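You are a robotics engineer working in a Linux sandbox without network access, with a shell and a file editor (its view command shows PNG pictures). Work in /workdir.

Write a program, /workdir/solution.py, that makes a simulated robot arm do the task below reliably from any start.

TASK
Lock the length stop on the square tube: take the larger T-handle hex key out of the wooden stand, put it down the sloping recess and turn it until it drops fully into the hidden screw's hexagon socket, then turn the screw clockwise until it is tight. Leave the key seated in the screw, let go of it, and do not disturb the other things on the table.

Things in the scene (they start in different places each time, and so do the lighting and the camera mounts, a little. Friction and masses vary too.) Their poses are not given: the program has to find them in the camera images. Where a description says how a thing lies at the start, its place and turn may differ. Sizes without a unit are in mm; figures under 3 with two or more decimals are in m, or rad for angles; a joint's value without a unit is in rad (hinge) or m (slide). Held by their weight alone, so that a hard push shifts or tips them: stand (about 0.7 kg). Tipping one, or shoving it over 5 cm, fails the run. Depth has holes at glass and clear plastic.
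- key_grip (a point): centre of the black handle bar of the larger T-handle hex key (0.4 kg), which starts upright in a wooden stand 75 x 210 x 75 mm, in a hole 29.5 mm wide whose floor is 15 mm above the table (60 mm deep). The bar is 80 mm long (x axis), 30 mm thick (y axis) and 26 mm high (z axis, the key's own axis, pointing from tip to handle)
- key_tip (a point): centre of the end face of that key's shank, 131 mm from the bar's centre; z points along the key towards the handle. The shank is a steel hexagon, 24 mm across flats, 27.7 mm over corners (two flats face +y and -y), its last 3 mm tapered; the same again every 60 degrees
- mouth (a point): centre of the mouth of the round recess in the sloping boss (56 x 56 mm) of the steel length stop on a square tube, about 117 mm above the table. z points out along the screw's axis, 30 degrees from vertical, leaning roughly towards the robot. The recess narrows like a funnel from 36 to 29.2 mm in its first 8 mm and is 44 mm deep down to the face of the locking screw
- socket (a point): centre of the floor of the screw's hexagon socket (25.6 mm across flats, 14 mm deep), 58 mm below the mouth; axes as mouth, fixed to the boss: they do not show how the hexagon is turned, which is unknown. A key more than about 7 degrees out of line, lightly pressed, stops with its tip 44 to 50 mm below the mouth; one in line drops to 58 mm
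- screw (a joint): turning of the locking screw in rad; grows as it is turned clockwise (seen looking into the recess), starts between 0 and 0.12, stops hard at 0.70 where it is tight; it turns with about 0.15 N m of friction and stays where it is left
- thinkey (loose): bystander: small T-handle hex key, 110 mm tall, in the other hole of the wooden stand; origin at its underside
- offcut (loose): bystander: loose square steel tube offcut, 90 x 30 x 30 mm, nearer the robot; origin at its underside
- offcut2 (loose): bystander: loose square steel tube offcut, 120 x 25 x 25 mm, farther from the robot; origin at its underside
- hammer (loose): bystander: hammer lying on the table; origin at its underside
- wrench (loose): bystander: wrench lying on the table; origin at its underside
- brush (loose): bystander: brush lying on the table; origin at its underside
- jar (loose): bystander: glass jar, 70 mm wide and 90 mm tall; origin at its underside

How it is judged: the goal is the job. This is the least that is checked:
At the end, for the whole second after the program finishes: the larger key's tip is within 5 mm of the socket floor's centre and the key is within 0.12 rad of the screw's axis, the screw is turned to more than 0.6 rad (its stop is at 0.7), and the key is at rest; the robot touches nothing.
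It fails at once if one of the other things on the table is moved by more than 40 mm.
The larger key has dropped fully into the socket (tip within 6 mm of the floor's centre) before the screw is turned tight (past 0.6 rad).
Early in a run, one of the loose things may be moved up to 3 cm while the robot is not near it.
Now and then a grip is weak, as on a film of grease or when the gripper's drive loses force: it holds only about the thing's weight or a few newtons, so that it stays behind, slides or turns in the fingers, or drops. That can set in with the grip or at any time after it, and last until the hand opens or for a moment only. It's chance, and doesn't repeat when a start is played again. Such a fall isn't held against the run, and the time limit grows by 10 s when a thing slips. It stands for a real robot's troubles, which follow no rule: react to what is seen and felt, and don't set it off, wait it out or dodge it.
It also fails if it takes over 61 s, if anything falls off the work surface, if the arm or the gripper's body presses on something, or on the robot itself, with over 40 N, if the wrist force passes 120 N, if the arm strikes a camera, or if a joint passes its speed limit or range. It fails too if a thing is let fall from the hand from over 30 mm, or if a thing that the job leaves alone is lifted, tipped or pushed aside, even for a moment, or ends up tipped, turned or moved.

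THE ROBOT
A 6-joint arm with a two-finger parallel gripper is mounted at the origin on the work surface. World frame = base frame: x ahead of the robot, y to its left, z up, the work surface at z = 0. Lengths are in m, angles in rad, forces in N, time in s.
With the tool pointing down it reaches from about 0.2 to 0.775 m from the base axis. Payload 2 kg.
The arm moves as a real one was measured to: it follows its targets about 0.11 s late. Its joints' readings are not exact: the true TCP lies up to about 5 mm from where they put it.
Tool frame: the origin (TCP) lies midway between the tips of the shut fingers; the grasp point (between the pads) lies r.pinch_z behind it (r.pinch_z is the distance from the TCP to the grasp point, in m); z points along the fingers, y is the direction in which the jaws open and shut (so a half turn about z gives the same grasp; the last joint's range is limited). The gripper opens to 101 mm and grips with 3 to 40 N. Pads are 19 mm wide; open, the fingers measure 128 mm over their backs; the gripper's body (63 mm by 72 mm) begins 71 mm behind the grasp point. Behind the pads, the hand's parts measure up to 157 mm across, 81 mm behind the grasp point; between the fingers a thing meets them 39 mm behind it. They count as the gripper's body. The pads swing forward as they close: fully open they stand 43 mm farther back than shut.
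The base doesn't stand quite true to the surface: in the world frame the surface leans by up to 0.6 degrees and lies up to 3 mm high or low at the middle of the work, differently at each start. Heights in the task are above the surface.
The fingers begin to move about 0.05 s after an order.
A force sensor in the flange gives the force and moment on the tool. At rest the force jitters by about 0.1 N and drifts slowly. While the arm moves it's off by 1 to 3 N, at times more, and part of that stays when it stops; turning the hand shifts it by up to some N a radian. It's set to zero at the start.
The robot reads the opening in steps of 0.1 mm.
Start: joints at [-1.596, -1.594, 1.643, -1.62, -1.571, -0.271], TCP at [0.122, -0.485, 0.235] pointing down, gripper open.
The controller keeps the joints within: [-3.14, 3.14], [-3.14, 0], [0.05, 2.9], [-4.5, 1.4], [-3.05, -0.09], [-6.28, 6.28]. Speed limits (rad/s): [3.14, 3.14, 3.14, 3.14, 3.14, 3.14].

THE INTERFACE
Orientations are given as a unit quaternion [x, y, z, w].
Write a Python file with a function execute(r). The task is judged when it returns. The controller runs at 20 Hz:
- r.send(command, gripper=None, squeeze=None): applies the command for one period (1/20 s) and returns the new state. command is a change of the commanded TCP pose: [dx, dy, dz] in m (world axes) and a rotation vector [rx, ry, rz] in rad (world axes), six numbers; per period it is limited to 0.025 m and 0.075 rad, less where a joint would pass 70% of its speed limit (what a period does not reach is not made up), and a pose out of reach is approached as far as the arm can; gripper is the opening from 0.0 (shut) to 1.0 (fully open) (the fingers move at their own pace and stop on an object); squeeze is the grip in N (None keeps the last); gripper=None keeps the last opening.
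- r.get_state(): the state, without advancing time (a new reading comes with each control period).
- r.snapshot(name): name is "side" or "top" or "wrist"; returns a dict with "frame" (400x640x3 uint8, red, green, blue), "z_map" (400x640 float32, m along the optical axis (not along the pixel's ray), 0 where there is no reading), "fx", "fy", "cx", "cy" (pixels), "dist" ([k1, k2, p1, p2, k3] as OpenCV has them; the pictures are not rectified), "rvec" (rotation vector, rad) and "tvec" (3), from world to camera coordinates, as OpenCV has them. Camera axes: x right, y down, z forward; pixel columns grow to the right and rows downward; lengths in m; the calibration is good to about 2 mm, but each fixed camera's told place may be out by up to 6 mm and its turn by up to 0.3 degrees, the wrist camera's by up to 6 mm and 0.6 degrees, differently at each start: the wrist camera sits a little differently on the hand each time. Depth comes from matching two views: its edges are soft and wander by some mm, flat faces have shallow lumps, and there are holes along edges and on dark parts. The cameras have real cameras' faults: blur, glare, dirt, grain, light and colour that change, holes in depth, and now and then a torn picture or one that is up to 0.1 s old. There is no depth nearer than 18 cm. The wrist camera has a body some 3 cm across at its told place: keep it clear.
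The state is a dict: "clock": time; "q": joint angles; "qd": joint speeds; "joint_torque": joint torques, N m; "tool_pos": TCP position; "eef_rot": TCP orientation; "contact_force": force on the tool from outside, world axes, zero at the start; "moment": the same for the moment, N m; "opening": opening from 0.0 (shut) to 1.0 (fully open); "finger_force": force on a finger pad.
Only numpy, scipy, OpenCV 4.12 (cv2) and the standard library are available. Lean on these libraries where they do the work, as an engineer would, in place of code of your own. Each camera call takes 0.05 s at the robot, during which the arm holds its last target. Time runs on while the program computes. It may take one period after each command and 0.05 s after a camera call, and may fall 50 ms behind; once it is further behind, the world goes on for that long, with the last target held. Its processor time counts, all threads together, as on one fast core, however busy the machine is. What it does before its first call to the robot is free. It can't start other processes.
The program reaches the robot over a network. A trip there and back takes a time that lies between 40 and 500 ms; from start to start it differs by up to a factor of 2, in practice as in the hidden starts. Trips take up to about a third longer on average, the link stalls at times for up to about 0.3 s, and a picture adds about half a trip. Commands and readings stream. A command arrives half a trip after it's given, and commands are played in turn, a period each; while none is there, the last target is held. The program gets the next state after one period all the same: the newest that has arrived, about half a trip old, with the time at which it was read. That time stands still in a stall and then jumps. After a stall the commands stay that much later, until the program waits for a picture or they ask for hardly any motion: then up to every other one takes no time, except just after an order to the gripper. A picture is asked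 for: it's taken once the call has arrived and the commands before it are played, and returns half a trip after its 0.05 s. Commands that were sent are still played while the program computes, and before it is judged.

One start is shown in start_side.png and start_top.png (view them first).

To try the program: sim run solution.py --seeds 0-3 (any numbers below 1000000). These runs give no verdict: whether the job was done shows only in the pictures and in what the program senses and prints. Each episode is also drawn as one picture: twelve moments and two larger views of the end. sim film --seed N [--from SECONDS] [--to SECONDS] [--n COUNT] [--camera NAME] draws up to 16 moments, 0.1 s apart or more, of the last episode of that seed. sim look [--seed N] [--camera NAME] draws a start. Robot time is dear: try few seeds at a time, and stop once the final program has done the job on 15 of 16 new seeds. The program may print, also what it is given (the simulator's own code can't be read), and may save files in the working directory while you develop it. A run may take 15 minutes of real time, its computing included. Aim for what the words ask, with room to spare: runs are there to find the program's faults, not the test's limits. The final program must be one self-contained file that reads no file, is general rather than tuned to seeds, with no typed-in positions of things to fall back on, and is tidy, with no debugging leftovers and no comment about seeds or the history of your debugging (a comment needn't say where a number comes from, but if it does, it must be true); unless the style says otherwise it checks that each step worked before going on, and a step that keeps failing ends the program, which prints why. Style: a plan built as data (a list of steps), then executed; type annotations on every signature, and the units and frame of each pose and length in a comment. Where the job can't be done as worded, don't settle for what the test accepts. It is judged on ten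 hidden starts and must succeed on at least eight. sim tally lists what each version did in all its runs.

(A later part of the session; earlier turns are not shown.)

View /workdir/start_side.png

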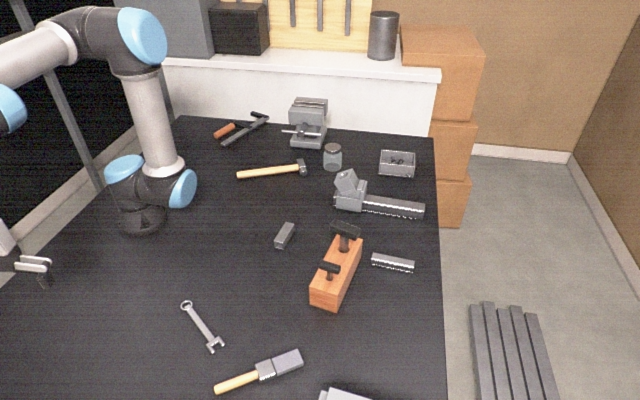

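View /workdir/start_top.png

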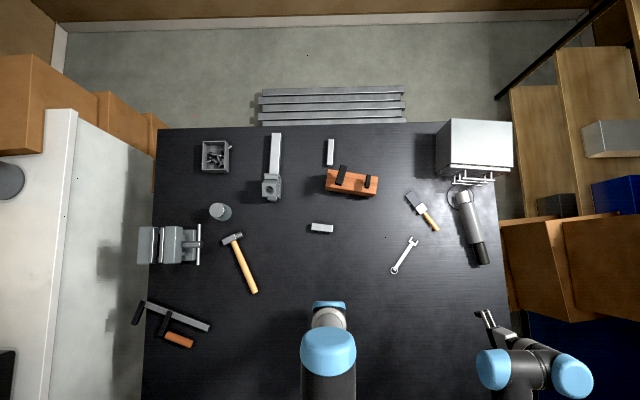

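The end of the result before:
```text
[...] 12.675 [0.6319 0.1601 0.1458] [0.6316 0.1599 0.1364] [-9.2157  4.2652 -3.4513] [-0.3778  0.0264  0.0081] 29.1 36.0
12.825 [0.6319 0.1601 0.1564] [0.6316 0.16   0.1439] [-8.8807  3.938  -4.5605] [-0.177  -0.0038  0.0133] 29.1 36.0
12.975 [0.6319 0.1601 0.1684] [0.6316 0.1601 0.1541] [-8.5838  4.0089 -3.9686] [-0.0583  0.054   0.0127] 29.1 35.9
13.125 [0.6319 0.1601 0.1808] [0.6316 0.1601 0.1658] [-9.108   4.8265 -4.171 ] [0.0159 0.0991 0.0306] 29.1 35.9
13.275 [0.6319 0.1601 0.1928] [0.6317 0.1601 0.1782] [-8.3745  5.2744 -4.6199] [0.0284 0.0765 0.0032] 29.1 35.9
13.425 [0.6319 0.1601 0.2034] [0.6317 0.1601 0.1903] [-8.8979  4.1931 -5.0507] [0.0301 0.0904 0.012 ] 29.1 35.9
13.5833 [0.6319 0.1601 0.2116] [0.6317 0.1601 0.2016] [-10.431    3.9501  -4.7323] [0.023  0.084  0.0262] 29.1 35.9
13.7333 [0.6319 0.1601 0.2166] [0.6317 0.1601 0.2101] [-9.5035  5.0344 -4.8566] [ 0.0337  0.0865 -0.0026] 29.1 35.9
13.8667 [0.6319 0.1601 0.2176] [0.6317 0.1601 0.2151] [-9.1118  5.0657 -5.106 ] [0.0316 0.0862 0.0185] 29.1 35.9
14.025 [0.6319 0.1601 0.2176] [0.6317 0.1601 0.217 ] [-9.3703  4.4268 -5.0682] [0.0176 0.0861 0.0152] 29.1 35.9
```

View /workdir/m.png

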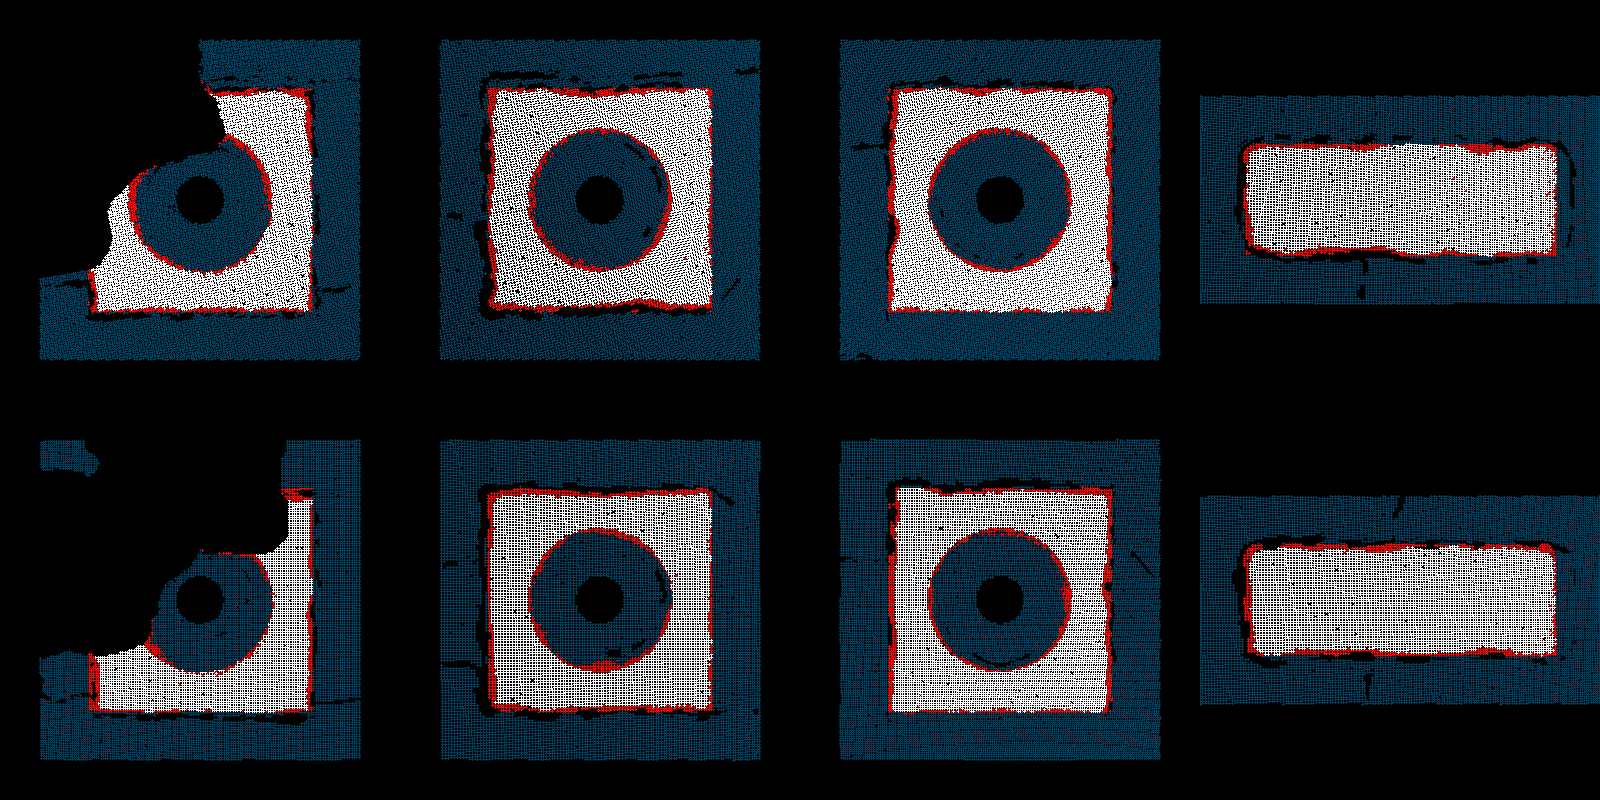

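```bash
cd /workdir; cat > solution.py <<'E'
"""Lock the length stop: take the large T-handle key, seat it in the screw and tighten.

Lengths are in m, angles in rad, forces in N, torques in N m and times in s. The frames:
  world  the robot's base, z up
  tool   origin at the TCP, z along the fingers, y the way the jaws move
  key    origin at the centre of the bar's top face, x along the bar, z from tip to handle
  mouth  origin at the centre of the recess's mouth, z out along the screw, x down the slope
"""
from __future__ import annotations

from dataclasses import dataclass, field
from functools import lru_cache
from typing import Any, Callable

import cv2
import numpy as np
from scipy.optimize import least_squares
from scipy.spatial.transform import RigidTransform as Pose
from scipy.spatial.transform import Rotation
from scipy.special import expit

Array = np.ndarray
Outline = Callable[[Array, Array], Array]

# The things.
BAR_LENGTH, BAR_WIDTH = 0.080, 0.030  # m, along key x and y
KEY_LENGTH = 0.144       # m, from the bar's top face to the tip, along key -z
BAR_TOP = 0.159          # m above the table, with the key in the stand
BOSS_WIDTH = 0.056       # m, along mouth x and y
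MOUTH_RADIUS = 0.018     # m, about mouth z
MOUTH_HEIGHT = 0.117     # m above the table
SLOPE = np.radians(30)   # rad, mouth z from the vertical
SOCKET_DEPTH = 0.058     # m, along mouth -z

# The robot.
PERIOD = 0.05            # s
MAX_SHIFT = 0.024        # m per period, world
MAX_TURN = 0.072         # rad per period, world
FULL_OPENING = 0.101     # m, along tool y
REACH = 0.80             # m from the base axis

# The way the job is done.
VIEW_RANGE = 0.055       # m along tool z, from the TCP to a face that is being measured
GRIP_DEPTH = 0.031       # m along tool -z, from the TCP to the gripped bar's top face
CARRY_HEIGHT = 0.155     # m above the table, of the carried key's tip
HOVER = 0.018            # m along mouth z, of the tip before it goes in
INSERT_DEPTH = 0.041     # m along mouth -z, of the tip when the fingers loosen
CLEAR_OPENING = 0.060    # m, fingers well clear of the bar
LOOSE_OPENING = 0.032    # m, fingers guide the bar but let it slide
SQUEEZE = 40.0           # N
SEARCH_RATE = 0.30       # rad/s about the screw's axis
TIGHTEN_RATE = 0.25      # rad/s about the screw's axis
TIGHT_TORQUE = 0.45      # N m about the screw's axis, three times the screw's friction


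class StepFailed(Exception):
    """A step's check did not hold."""


def require(condition: bool, reason: str) -> None:
    if not condition:
        raise StepFailed(reason)


# ---------------------------------------------------------------- geometry

def shift(x: float = 0.0, y: float = 0.0, z: float = 0.0) -> Pose:
    """A translation in m, in the frame of the pose that it is appended to."""
    return Pose.from_translation([x, y, z])


def turn(axis: str, angle: float) -> Pose:
    """A rotation in rad about an axis of the pose that it is appended to."""
    return Pose.from_rotation(Rotation.from_euler(axis, angle))


def axis_of(pose: Pose, axis: str) -> Array:
    """One of the pose's unit axes, in its parent frame."""
    return pose.as_matrix()[:3, "xyz".index(axis)]


def frame(origin: Array, z: Array, x: Array) -> Pose:
    """The pose at origin (m) with this z axis, and its x axis as near to x as can be."""
    rotation, _ = Rotation.align_vectors([z / np.linalg.norm(z), x], [[0, 0, 1], [1, 0, 0]], [np.inf, 1])
    return Pose.from_components(origin, rotation)


def heading(vector: Array) -> float:
    """The vector's direction about z, in rad from x."""
    return float(np.arctan2(vector[1], vector[0]))


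def facing(face: Pose, distance: float) -> Pose:
    """The tool pose that points at a face from a distance (m) along its z, with x along its x."""
    return face * shift(z=distance) * turn("x", np.pi)


def nearest_half_turn(key: Pose, x: Array) -> Pose:
    """Of the two equivalent poses of the key, the one whose x axis is nearer to x (world)."""
    return key if axis_of(key, "x") @ x >= 0 else key * turn("z", np.pi)


def sloping(origin: Array, lean: float) -> Pose:
    """The mouth's pose (world) at origin (m), leaning towards the heading lean (rad)."""
    return shift(*origin) * turn("z", lean) * turn("y", SLOPE)


# ---------------------------------------------------------------- seeing

@dataclass(frozen=True)
class Cloud:
    """The readings of one depth picture."""
    points: Array  # m, world, N x 3
    eye: Array     # m, world, the camera's place


@lru_cache
def pixel_rays(shape: tuple[int, int], fx: float, fy: float, cx: float, cy: float,
               distortion: tuple[float, ...]) -> Array:
    """Each pixel's ray in the camera's frame, scaled to z = 1."""
    pixels = np.dstack(np.meshgrid(np.arange(shape[1]), np.arange(shape[0]))).astype(np.float32)
    matrix = np.array([[fx, 0, cx], [0, fy, cy], [0, 0, 1]])
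    flat = cv2.undistortPoints(pixels.reshape(-1, 1, 2), matrix, np.array(distortion))
    return cv2.convertPointsToHomogeneous(flat).reshape(*shape, 3)


def to_cloud(shot: dict[str, Any]) -> Cloud:
    depth = shot["z_map"]
    rays = pixel_rays(depth.shape, shot["fx"], shot["fy"], shot["cx"], shot["cy"], tuple(shot["dist"]))
    camera = Pose.from_components(np.ravel(shot["tvec"]), Rotation.from_rotvec(np.ravel(shot["rvec"]))).inv()
    matrix = camera.as_matrix()
    points = cv2.transform(rays * depth[..., None], matrix[:3])
    return Cloud(points[depth > 0].astype(float), camera.translation)


@dataclass(frozen=True)
class Blob:
    """The top of something that stands out from the table."""
    points: Array  # m, world, N x 3
    centre: Array  # m, world x and y
    size: Array    # m: length, width and height above the table
    angle: float   # rad about world z, of the long side


def tall_blobs(cloud: Cloud, table: float) -> list[Blob]:
    """The things within reach that rise above the stand and the jar; table is its world z (m)."""
    cell = 0.004  # m, world x and y
    points = cloud.points[(cloud.points[:, 2] > table + 0.104) & (cloud.points[:, 2] < table + 0.25)]
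    points = points[np.hypot(points[:, 0], points[:, 1]) < REACH]
    cells = tuple(((points[:, :2] + REACH) / cell).astype(int).T)
    grid = np.zeros((int(2 * REACH / cell) + 1,) * 2, np.uint8)
    grid[cells] = 1
    count, labels = cv2.connectedComponents(cv2.dilate(grid, np.ones((3, 3), np.uint8)))
    blobs = []
    for label in range(1, count):
        top = points[labels[cells] == label]
        if len(top) < 25:
            continue
        height = np.percentile(top[:, 2], 80)
        top = top[top[:, 2] > height - 0.022]
        centre, sides, degrees = cv2.minAreaRect(top[:, :2].astype(np.float32))
        angle = np.radians(degrees + (90 if sides[0] < sides[1] else 0))
        blobs.append(Blob(top, np.array(centre), np.array([max(sides), min(sides), height - table]), angle))
    return blobs


def best_blob(blobs: list[Blob], size: list[float], name: str) -> Blob:
    """The blob most like size (m: length, width, height above the table)."""
    slack = np.array([0.025, 0.020, 0.014])  # m, as size
    misfits = [np.linalg.norm((blob.size - size) / slack) for blob in blobs]
    require(min(misfits, default=np.inf) < 1.2, f"the {name} is not to be seen")
    return blobs[int(np.argmin(misfits))]


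def spot_key(blobs: list[Blob], table: float) -> Pose:
    """The rough pose (world) of the key in its stand; table is the table's world z (m)."""
    blob = best_blob(blobs, [BAR_LENGTH, BAR_WIDTH, BAR_TOP], "large key")
    key = shift(*blob.centre, table + BAR_TOP) * turn("z", blob.angle)
    return nearest_half_turn(key, key.translation)


def spot_mouth(blobs: list[Blob], table: float) -> Pose:
    """The rough pose (world) of the mouth; table is the table's world z (m)."""
    blob = best_blob(blobs, [BOSS_WIDTH, BOSS_WIDTH * np.cos(SLOPE), MOUTH_HEIGHT + 0.006], "boss")
    slope = fit_plane(blob.points - [*blob.centre, 0], 0.003)
    return sloping(np.array([*blob.centre, table + MOUTH_HEIGHT]), heading(-slope))


def fit_plane(points: Array, scatter: float) -> Array:
    """(a, b, c) of z = a x + b y + c through points (m), discounting those beyond scatter (m)."""
    terms = np.c_[points[:, :2], np.ones(len(points))]
    return least_squares(lambda plane: terms @ plane - points[:, 2], [0, 0, np.median(points[:, 2])],
                         jac=lambda plane: terms.copy(), loss="cauchy", f_scale=scatter,
                         x_scale=[1, 1, 0.02], ftol=1e-4).x


def bar_outline(x: Array, y: Array) -> Array:
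    """Signed distance (m, negative inside) from the edge of the bar's top face; key frame."""
    bevel = 0.001  # m
    return np.maximum(abs(x) - BAR_LENGTH / 2, abs(y) - BAR_WIDTH / 2) + bevel


def boss_outline(x: Array, y: Array) -> Array:
    """Signed distance (m, negative inside) from the edges of the boss's face; mouth frame."""
    return np.maximum(np.maximum(abs(x), abs(y)) - BOSS_WIDTH / 2, MOUTH_RADIUS - np.hypot(x, y))


def outline_misfit(slide: Array, outline: Outline, spots: Array, on_face: Array, blur: float) -> Array:
    """How far each spot (m, face frame) disagrees with the outline slid by (x m, y m, rad)."""
    cos, sin = np.cos(slide[2]), np.sin(slide[2])
    x, y = (spots - slide[:2]).T
    return expit(-outline(cos * x + sin * y, cos * y - sin * x) / blur) - on_face


def fit_face(cloud: Cloud, face: Pose, outline: Outline, name: str) -> Pose:
    """Refine the pose (world) of a flat face of known outline. Holes in the depth count for nothing."""
    rays = cloud.points[::3] - cloud.eye
    sight = face.translation - cloud.eye
    ahead = rays @ sight / np.linalg.norm(rays, axis=1)
    points = cloud.points[::3][sight @ sight - ahead ** 2 < 0.075 ** 2]
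    for band, blur in [(0.020, 0.003), (0.004, 0.001), (0.003, 0.001)]:  # m, along and in the face
        local = face.inv().apply(points)
        inner = local[(outline(local[:, 0], local[:, 1]) < -0.003) & (abs(local[:, 2]) < band)]
        require(len(inner) > 60, f"too little of the {name} has depth")
        a, b, c = fit_plane(inner, 0.001)
        face = face * frame(np.array([0, 0, c]), np.array([-a, -b, 1]), np.array([1, 0, 0]))
        local, eye = face.inv().apply(points), face.inv().apply(cloud.eye)
        spots = (eye + (local - eye) * (eye[2] / (eye[2] - local[:, 2:])))[:, :2]
        used = (local[:, 2] < 0.004) & (outline(*spots.T) < 0.012)
        on_face = local[used, 2] > -0.0025
        fit = least_squares(outline_misfit, np.zeros(3), x_scale=[0.001, 0.001, 0.03], ftol=1e-4,
                            args=(outline, spots[used], on_face, blur))
        face = face * shift(*fit.x[:2]) * turn("z", fit.x[2])
    require(np.sum(abs(fit.fun) > 0.75) < 0.15 * on_face.sum(), f"what is seen is not shaped like the {name}")
    return face


# ---------------------------------------------------------------- moving

class Arm:
    """The robot, with the tool pose that it was last ordered to."""

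    def __init__(self, robot: Any) -> None:
        self.robot = robot
        self.state: dict[str, Any] = robot.get_state()
        self.target = self.pose()  # tool in world
        self.fingers = FULL_OPENING  # m, as ordered

    def pose(self) -> Pose:
        """The tool's pose (world) in the newest reading."""
        return Pose.from_components(self.state["tool_pos"], Rotation.from_quat(self.state["eef_rot"]))

    def opening(self) -> float:
        """The gap between the pads (m) in the newest reading."""
        return self.state["opening"] * FULL_OPENING

    def load(self) -> Array:
        """Force (N) and moment (N m) on the tool in the newest reading, world axes."""
        return np.r_[self.state["contact_force"], self.state["moment"]]

    def step(self, goal: Pose) -> None:
        """Order one period's way towards goal (tool in world)."""
        move = goal.translation - self.target.translation
        spin = (goal.rotation * self.target.rotation.inv()).as_rotvec()
        share = 1 / max(1, np.linalg.norm(move) / MAX_SHIFT, np.linalg.norm(spin) / MAX_TURN)
        self.state = self.robot.send(np.r_[move, spin] * share, self.fingers / FULL_OPENING, SQUEEZE)
        self.target = Pose.from_components(self.target.translation + move * share,
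                                           Rotation.from_rotvec(spin * share) * self.target.rotation)

    def wait(self, seconds: float, until: Callable[[], bool] = lambda: False) -> bool:
        """Hold still for up to so many seconds; tell whether until() came true."""
        for _ in range(round(seconds / PERIOD)):
            if until():
                return True
            self.step(self.target)
        return until()

    def settle(self) -> bool:
        """Wait for the readings to catch up with the orders."""
        def arrived() -> bool:
            gap = self.target.inv() * self.pose()
            return np.linalg.norm(gap.translation) < 0.0012 and gap.rotation.magnitude() < 0.008
        return self.wait(1.2, arrived)

    def mean_load(self) -> Array:
        """load(), averaged over a few periods at rest."""
        loads = []
        for _ in range(4):
            self.step(self.target)
            loads.append(self.load())
        return np.mean(loads, axis=0)

    def travel(self, *goals: Pose, speed: float = 0.28, overlap: float = 0.35,
               until: Callable[[], bool] = lambda: False) -> bool:
        """Move smoothly by way of goals (tool in world) at a mean speed (m/s).

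        Each leg starts overlap seconds before the last ends. Stops early, and tells so, if until().
        """
        start, legs, end = self.target, [], 0.0
        for before, after in zip((start, *goals), goals):
            move = after.translation - before.translation
            spin = (before.rotation.inv() * after.rotation).as_rotvec()
            duration = max(0.4, np.linalg.norm(move) / speed, np.linalg.norm(spin) / 0.9)
            begin = max(0.0, end - overlap)
            legs.append((begin, duration, move, spin))
            end = begin + duration
        for time in np.arange(1, np.ceil(end / PERIOD) + 1) * PERIOD:
            position, rotation = start.translation, start.rotation
            for begin, duration, move, spin in legs:
                part = np.clip((time - begin) / duration, 0, 1)
                part = part * part * (3 - 2 * part)
                position, rotation = position + part * move, rotation * Rotation.from_rotvec(part * spin)
            self.step(Pose.from_components(position, rotation))
            if until():
                return True
        return False

    def creep(self, path: Callable[[float], Pose], length: float, rate: float,
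              until: Callable[[], bool]) -> bool:
        """Follow path(0) to path(length) (tool in world) at a steady rate; tell if until() ended it."""
        for way in np.linspace(0, length, int(np.ceil(abs(length) / rate / PERIOD)) + 1)[1:]:
            self.step(path(way))
            if until():
                return True
        return False

    def look(self, camera: str) -> Cloud:
        """A depth picture, taken once the arm has stopped."""
        if camera == "wrist":
            self.wait(0.35)
        shot = self.robot.snapshot(camera)
        self.state = self.robot.get_state()
        return to_cloud(shot)


# ---------------------------------------------------------------- the steps

@dataclass
class Job:
    """What has been found out so far."""
    arm: Arm
    table: float = 0.0                                  # m, world z
    mouth: Pose = field(default_factory=Pose.identity)  # mouth in world
    key: Pose = field(default_factory=Pose.identity)    # key in world, as last seen
    held: Pose = field(default_factory=Pose.identity)   # key in tool, while it is gripped
    camera_error: Array = field(default_factory=lambda: np.zeros(3))  # m, tool frame

    def wrist_cloud(self) -> Cloud:
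        """A wrist picture, with the camera's mounting error taken out."""
        cloud = self.arm.look("wrist")
        error = self.arm.pose().rotation.apply(self.camera_error)
        return Cloud(cloud.points - error, cloud.eye - error)

    def tip_depth(self, key: Pose) -> float:
        """How far (m, along mouth -z) the tip of a key at this pose (world) is below the mouth."""
        return -(self.mouth.inv() * key * shift(z=-KEY_LENGTH)).translation[2]

    def centred(self, depth: float, angle: float) -> Pose:
        """The key's pose (world) on the screw's axis, its tip at depth (m), turned by angle (rad) about mouth z."""
        return self.mouth * shift(z=KEY_LENGTH - depth) * turn("z", angle)

    def key_angle(self) -> float:
        """The turn (rad about mouth z) of the key as last seen."""
        return heading(axis_of(self.mouth.inv() * self.key, "x"))


def above(job: Job, tool: Pose) -> Pose:
    """The tool pose (world) raised, if need be, to clear everything on the table."""
    return shift(z=max(0.0, job.table + BAR_TOP + 0.06 - tool.translation[2])) * tool


def survey(job: Job) -> None:
    """Find the table, the boss and the key roughly, from above."""
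    cloud = job.arm.look("top")
    near = cloud.points[np.hypot(cloud.points[:, 0], cloud.points[:, 1]) < REACH, 2]
    job.table = float(np.median(near[abs(near) < 0.02]))
    blobs = tall_blobs(cloud, job.table)
    job.mouth, job.key = spot_mouth(blobs, job.table), spot_key(blobs, job.table)


def measure_mouth(job: Job) -> None:
    """Measure the mouth from two turns of the hand; what they disagree by is the camera's error."""
    arm = job.arm
    views = [facing(job.mouth * turn("z", angle), VIEW_RANGE) for angle in (np.pi / 2, np.pi)]
    arm.fingers = FULL_OPENING
    arm.travel(above(job, views[0]), views[0])
    first = fit_face(arm.look("wrist"), job.mouth, boss_outline, "boss")
    arm.travel(views[1])
    second = fit_face(arm.look("wrist"), first, boss_outline, "boss")
    change = (views[0].as_matrix() - views[1].as_matrix())[:3, :2]
    error = np.r_[np.linalg.lstsq(change, first.translation - second.translation)[0], 0]
    require(np.linalg.norm(error) < 0.013, "two views of the boss disagree")
    both = Rotation.concatenate([first.rotation, second.rotation]).mean()
    require(abs(np.arccos(both.as_matrix()[2, 2]) - SLOPE) < 0.06, "the face seen does not slope like the boss")
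    origin = np.mean([face.translation - view.rotation.apply(error)
                      for face, view in zip((first, second), views)], axis=0)
    job.mouth = sloping(origin, heading(both.apply([1, 0, 0]) / np.cos(SLOPE) + both.apply([0, 0, 1])))
    job.camera_error = error


def measure_key(job: Job) -> None:
    """Measure the key in its stand from close by."""
    arm = job.arm
    arm.fingers = FULL_OPENING
    view = facing(job.key, VIEW_RANGE)
    arm.travel(above(job, arm.target), view)
    cloud = job.wrist_cloud()
    seen = fit_face(cloud, spot_key(tall_blobs(cloud, job.table), job.table), bar_outline, "key's bar")
    job.key = frame(seen.translation, np.array([0, 0, 1]), axis_of(seen, "x"))


def close_on_bar(job: Job, grip: Pose) -> None:
    """Bring the tool to grip (world) and close the fingers on the bar."""
    arm = job.arm
    arm.fingers = CLEAR_OPENING
    arm.travel(grip, speed=0.10)
    arm.wait(0.1)
    arm.fingers = 0.0
    arm.wait(2.0, lambda: arm.state["finger_force"] > 0.7 * SQUEEZE)
    require(holding(job), "the fingers did not close on the bar")


def holding(job: Job) -> bool:
    return abs(job.arm.opening() - BAR_WIDTH) < 0.004


def grip_key(job: Job) -> None:
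    close_on_bar(job, facing(job.key, -GRIP_DEPTH))
    job.held = job.arm.target.inv() * job.key


def carry_key(job: Job) -> None:
    """Draw the key out and bring it over the mouth, its bar level so that it hangs true."""
    arm, to_tool = job.arm, job.held.inv()
    rise = CARRY_HEIGHT - (BAR_TOP - KEY_LENGTH)  # m, world z
    lifted = shift(z=rise) * job.key
    hover = job.centred(-HOVER, np.pi / 2)
    over = frame(hover.translation * [1, 1, 0] + [0, 0, lifted.translation[2]], np.array([0, 0, 1]), axis_of(hover, "x"))
    tilted = shift(z=job.table + CARRY_HEIGHT - (hover * shift(z=-KEY_LENGTH)).translation[2]) * hover
    arm.travel(lifted * to_tool, speed=0.13)
    arm.travel(over * to_tool, tilted * to_tool, hover * to_tool)
    job.wrist_cloud()
    require(holding(job), "the key has left the fingers")


def insert_key(job: Job) -> None:
    """Put the key down the recess until its tip is just short of the screw."""
    arm = job.arm
    start, rest = arm.target, arm.mean_load()
    outward = axis_of(job.mouth, "z")

    def blocked() -> bool:
        return (arm.load() - rest)[:3] @ outward > 15.0

    stopped = arm.creep(lambda way: shift(*(-outward * way)) * start, HOVER + INSERT_DEPTH, 0.025, blocked)
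    arm.settle()
    require(not stopped, "the key does not go down the recess")


def turn_clockwise(job: Job, angle: float, rate: float, until: Callable[[], bool]) -> bool:
    """Turn the hand about the screw's axis by up to angle (rad) at rate (rad/s); tell if until() ended it."""
    start = job.mouth.inv() * job.arm.target
    return job.arm.creep(lambda way: job.mouth * turn("z", -way) * start, angle, rate, until)


def find_socket(job: Job) -> None:
    """Turn the key between loose fingers until it drops in by its weight and the screw resists."""
    arm = job.arm
    arm.fingers = LOOSE_OPENING
    arm.wait(1.5, lambda: arm.state["finger_force"] < 5.0)
    arm.wait(0.3)
    rest, outward = arm.mean_load(), axis_of(job.mouth, "z")
    turn_clockwise(job, np.radians(85), SEARCH_RATE, lambda: (arm.load() - rest)[3:] @ outward > 0.13)


def check_seated(job: Job) -> None:
    """Let go, draw back and see how deep the key sits."""
    arm = job.arm
    arm.fingers = FULL_OPENING
    arm.wait(0.3)
    angle = heading(axis_of(job.mouth.inv() * arm.target, "x"))
    guess = job.centred(SOCKET_DEPTH - 0.005, angle)
    arm.travel(facing(guess, VIEW_RANGE - 0.015), speed=0.12)
    job.key = fit_face(job.wrist_cloud(), guess, bar_outline, "key's bar")
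    depth = job.tip_depth(job.key)
    print("depth", depth, job.key_angle(), angle, (job.mouth.inv() * job.key).translation, axis_of(job.mouth.inv() * job.key, "z"))
    require(depth > SOCKET_DEPTH - 0.004, f"the key's tip is only {depth * 1000:.0f} mm down")


def tighten(job: Job) -> None:
    """Grip the seated key and turn it clockwise until the screw stops it."""
    arm = job.arm
    close_on_bar(job, facing(job.centred(job.tip_depth(job.key), job.key_angle()), -GRIP_DEPTH))
    rest, outward = arm.mean_load(), axis_of(job.mouth, "z")
    tight = turn_clockwise(job, 1.1, TIGHTEN_RATE, lambda: (arm.load() - rest)[3:] @ outward > TIGHT_TORQUE)
    arm.settle()
    require(tight, "the screw does not get tight")


@dataclass(frozen=True)
class Step:
    name: str
    action: Callable[[Job], None]


PLAN = [Step(f.__name__, f) for f in (survey, measure_mouth, measure_key, grip_key, carry_key, insert_key, find_socket, check_seated, tighten, check_seated)]


def execute(r: Any) -> None:
    job = Job(Arm(r))
    for step in PLAN:
        try:
            step.action(job)
            print(f"{job.arm.state['clock']:5.1f} s  {step.name}")
        except StepFailed as failure:
            print(f"{step.name}: {failure}")
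            return
E
cat > devhead.py <<'E'

# ---- dev logging
import pickle as _pk, os as _os, sys as _sys, traceback as _tb
_execute = execute
class _Rec:
    def __init__(s, r): s.r=r; s.log=[]; s.shots=[]; s.pinch_z=r.pinch_z
    def who(s):
        f=_sys._getframe(2); n=[]
        while f and f.f_code.co_name!='execute': n.append(f.f_code.co_name); s.job=f.f_locals.get('job',getattr(s,'job',None)); f=f.f_back
        return '/'.join(n[::-1])
    def get_state(s): return s.r.get_state()
    def send(s,c,gripper=None,squeeze=None):
        st=s.r.send(c,gripper,squeeze); s.log.append((s.who(),np.array(c),gripper,st)); return st
    def snapshot(s,n):
        c=s.r.snapshot(n); s.shots.append((s.who(),n,c,s.r.get_state())); return c
def execute(r):
    rec=_Rec(r)
    try: _execute(rec)
    finally:
        j=rec.job; info={k:(v.as_matrix() if isinstance(v,Pose) else v) for k,v in vars(j).items() if isinstance(v,(Pose,float,np.ndarray))}
        tag='%03d_%03d'%tuple(abs(info['mouth'][:2,3])*1000); print('log',tag,'cam',info['camera_error'].round(4))
        _pk.dump(dict(log=rec.log,shots=rec.shots,info=info),open(f'data/run_{tag}.pkl','wb'))
E
cat > t1.py <<'E'
import pickle,time,numpy as np
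from solution import *
np.set_printoptions(precision=4,suppress=True,linewidth=200)
for f in ['ex1','ex2_0','ex2_1']:
    o=pickle.load(open(f'data/{f}.pkl','rb'))
    for cam in ['top','side']:
        t=time.time(); c=to_cloud(o[cam][0]); near = c.points[np.hypot(c.points[:, 0], c.points[:, 1]) < REACH, 2]; tb=np.median(near[abs(near)<.02]); B=tall_blobs(c,tb)
        try:
            m=spot_mouth(B,tb);k=spot_key(B,tb); print(cam,m.translation,np.degrees(heading(axis_of(m,'z'))),k.translation,np.degrees(heading(axis_of(k,'x'))),time.time()-t)
        except StepFailed as e: print(cam,e,[(b.centre,b.size) for b in B])
        if cam=='top': m0=m;tb0=tb
    for n in 'ABCK':
        if n not in o: continue
        t=time.process_time(); c=to_cloud(o[n][0])
        p=fit_face(c,m0,boss_outline,'b') if n!='K' else fit_face(c,spot_key(tall_blobs(c,tb0),tb0),bar_outline,'k')
        print(n,p.translation,p.rotation.as_euler('ZYX',degrees=True),time.process_time()-t)
E
python3 t1.py
```

```text
top [0.6036 0.1722 0.122 ] 174.13304107010907 [ 0.6344 -0.0019  0.164 ] 54.03463745117188 0.40493083000183105
side [0.6031 0.1713 0.1227] 169.05428543055265 [0.628  0.0026 0.1647] 67.89595031738281 0.637495756149292
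top [0.6435 0.2345 0.1211] 175.19696249346316 [ 0.6388 -0.1028  0.1631] -14.60982513427736 0.5473411083221436
side [ 0.6175 -0.2004  0.1152] 86.63307027732606 [ 0.6355 -0.0924  0.1572] -19.386734008789084 0.27778148651123047
A [0.6336 0.24   0.1161] [166.5081  29.7517  -0.2392] 0.5010795300000002
B [0.6313 0.2392 0.1171] [167.8753  29.4836   0.7516] 0.05802102399999942
C [0.6269 0.2427 0.1141] [165.2865  29.3908  -0.5206] 0.07689870300000035
K [ 0.6353 -0.0971  0.1558] [-15.233    0.3269   0.5464] 0.07425516600000037
top [ 0.6516 -0.1041  0.1176] -148.51087270661912 [0.6312 0.1569 0.1596] -22.57664489746095 0.03153395652770996
side the large key is not to be seen [(array([ 0.0858, -0.0002]), array([0.2549, 0.1393, 0.2256])), (array([0.4184, 0.625 ]), array([0.1447, 0.1357, 0.1568])), (array([0.6357, 0.1587]), array([0.0833, 0.0561, 0.1513])), (array([0.6285, 0.0451]), array([0.0499, 0.0273, 0.1164])), (array([ 0.6632, -0.1082]), array([0.0691, 0.0501, 0.1215]))]
A [ 0.6525 -0.1123  0.1169] [-164.0007   29.37     -0.2269] 0.061780533000000304
B [ 0.6497 -0.1148  0.1164] [-164.0423   29.7185    0.0363] 0.09025131300000133
C [ 0.6503 -0.1102  0.1173] [-164.4008   29.796    -0.8567] 0.09480033600000048
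Traceback (most recent call last):
  File "/workdir/t1.py", line 15, in <module>
    p=fit_face(c,m0,boss_outline,'b') if n!='K' else fit_face(c,spot_key(tall_blobs(c,tb0),tb0),bar_outline,'k')
                                                                ~~~~~~~~^^^^^^^^^^^^^^^^^^^^^^^
  File "/workdir/solution.py", line 177, in spot_key
    blob = best_blob(blobs, [BAR_LENGTH, BAR_WIDTH, BAR_TOP], "large key")
  File "/workdir/solution.py", line 171, in best_blob
    require(min(misfits, default=np.inf) < 1.2, f"the {name} is not to be seen")
    ~~~~~~~^^^^^^^^^^^^^^^^^^^^^^^^^^^^^^^^^^^^^^^^^^^^^^^^^^^^^^^^^^^^^^^^^^^^^
  File "/workdir/solution.py", line 62, in require
    raise StepFailed(reason)
solution.StepFailed: the large key is not to be seen
```

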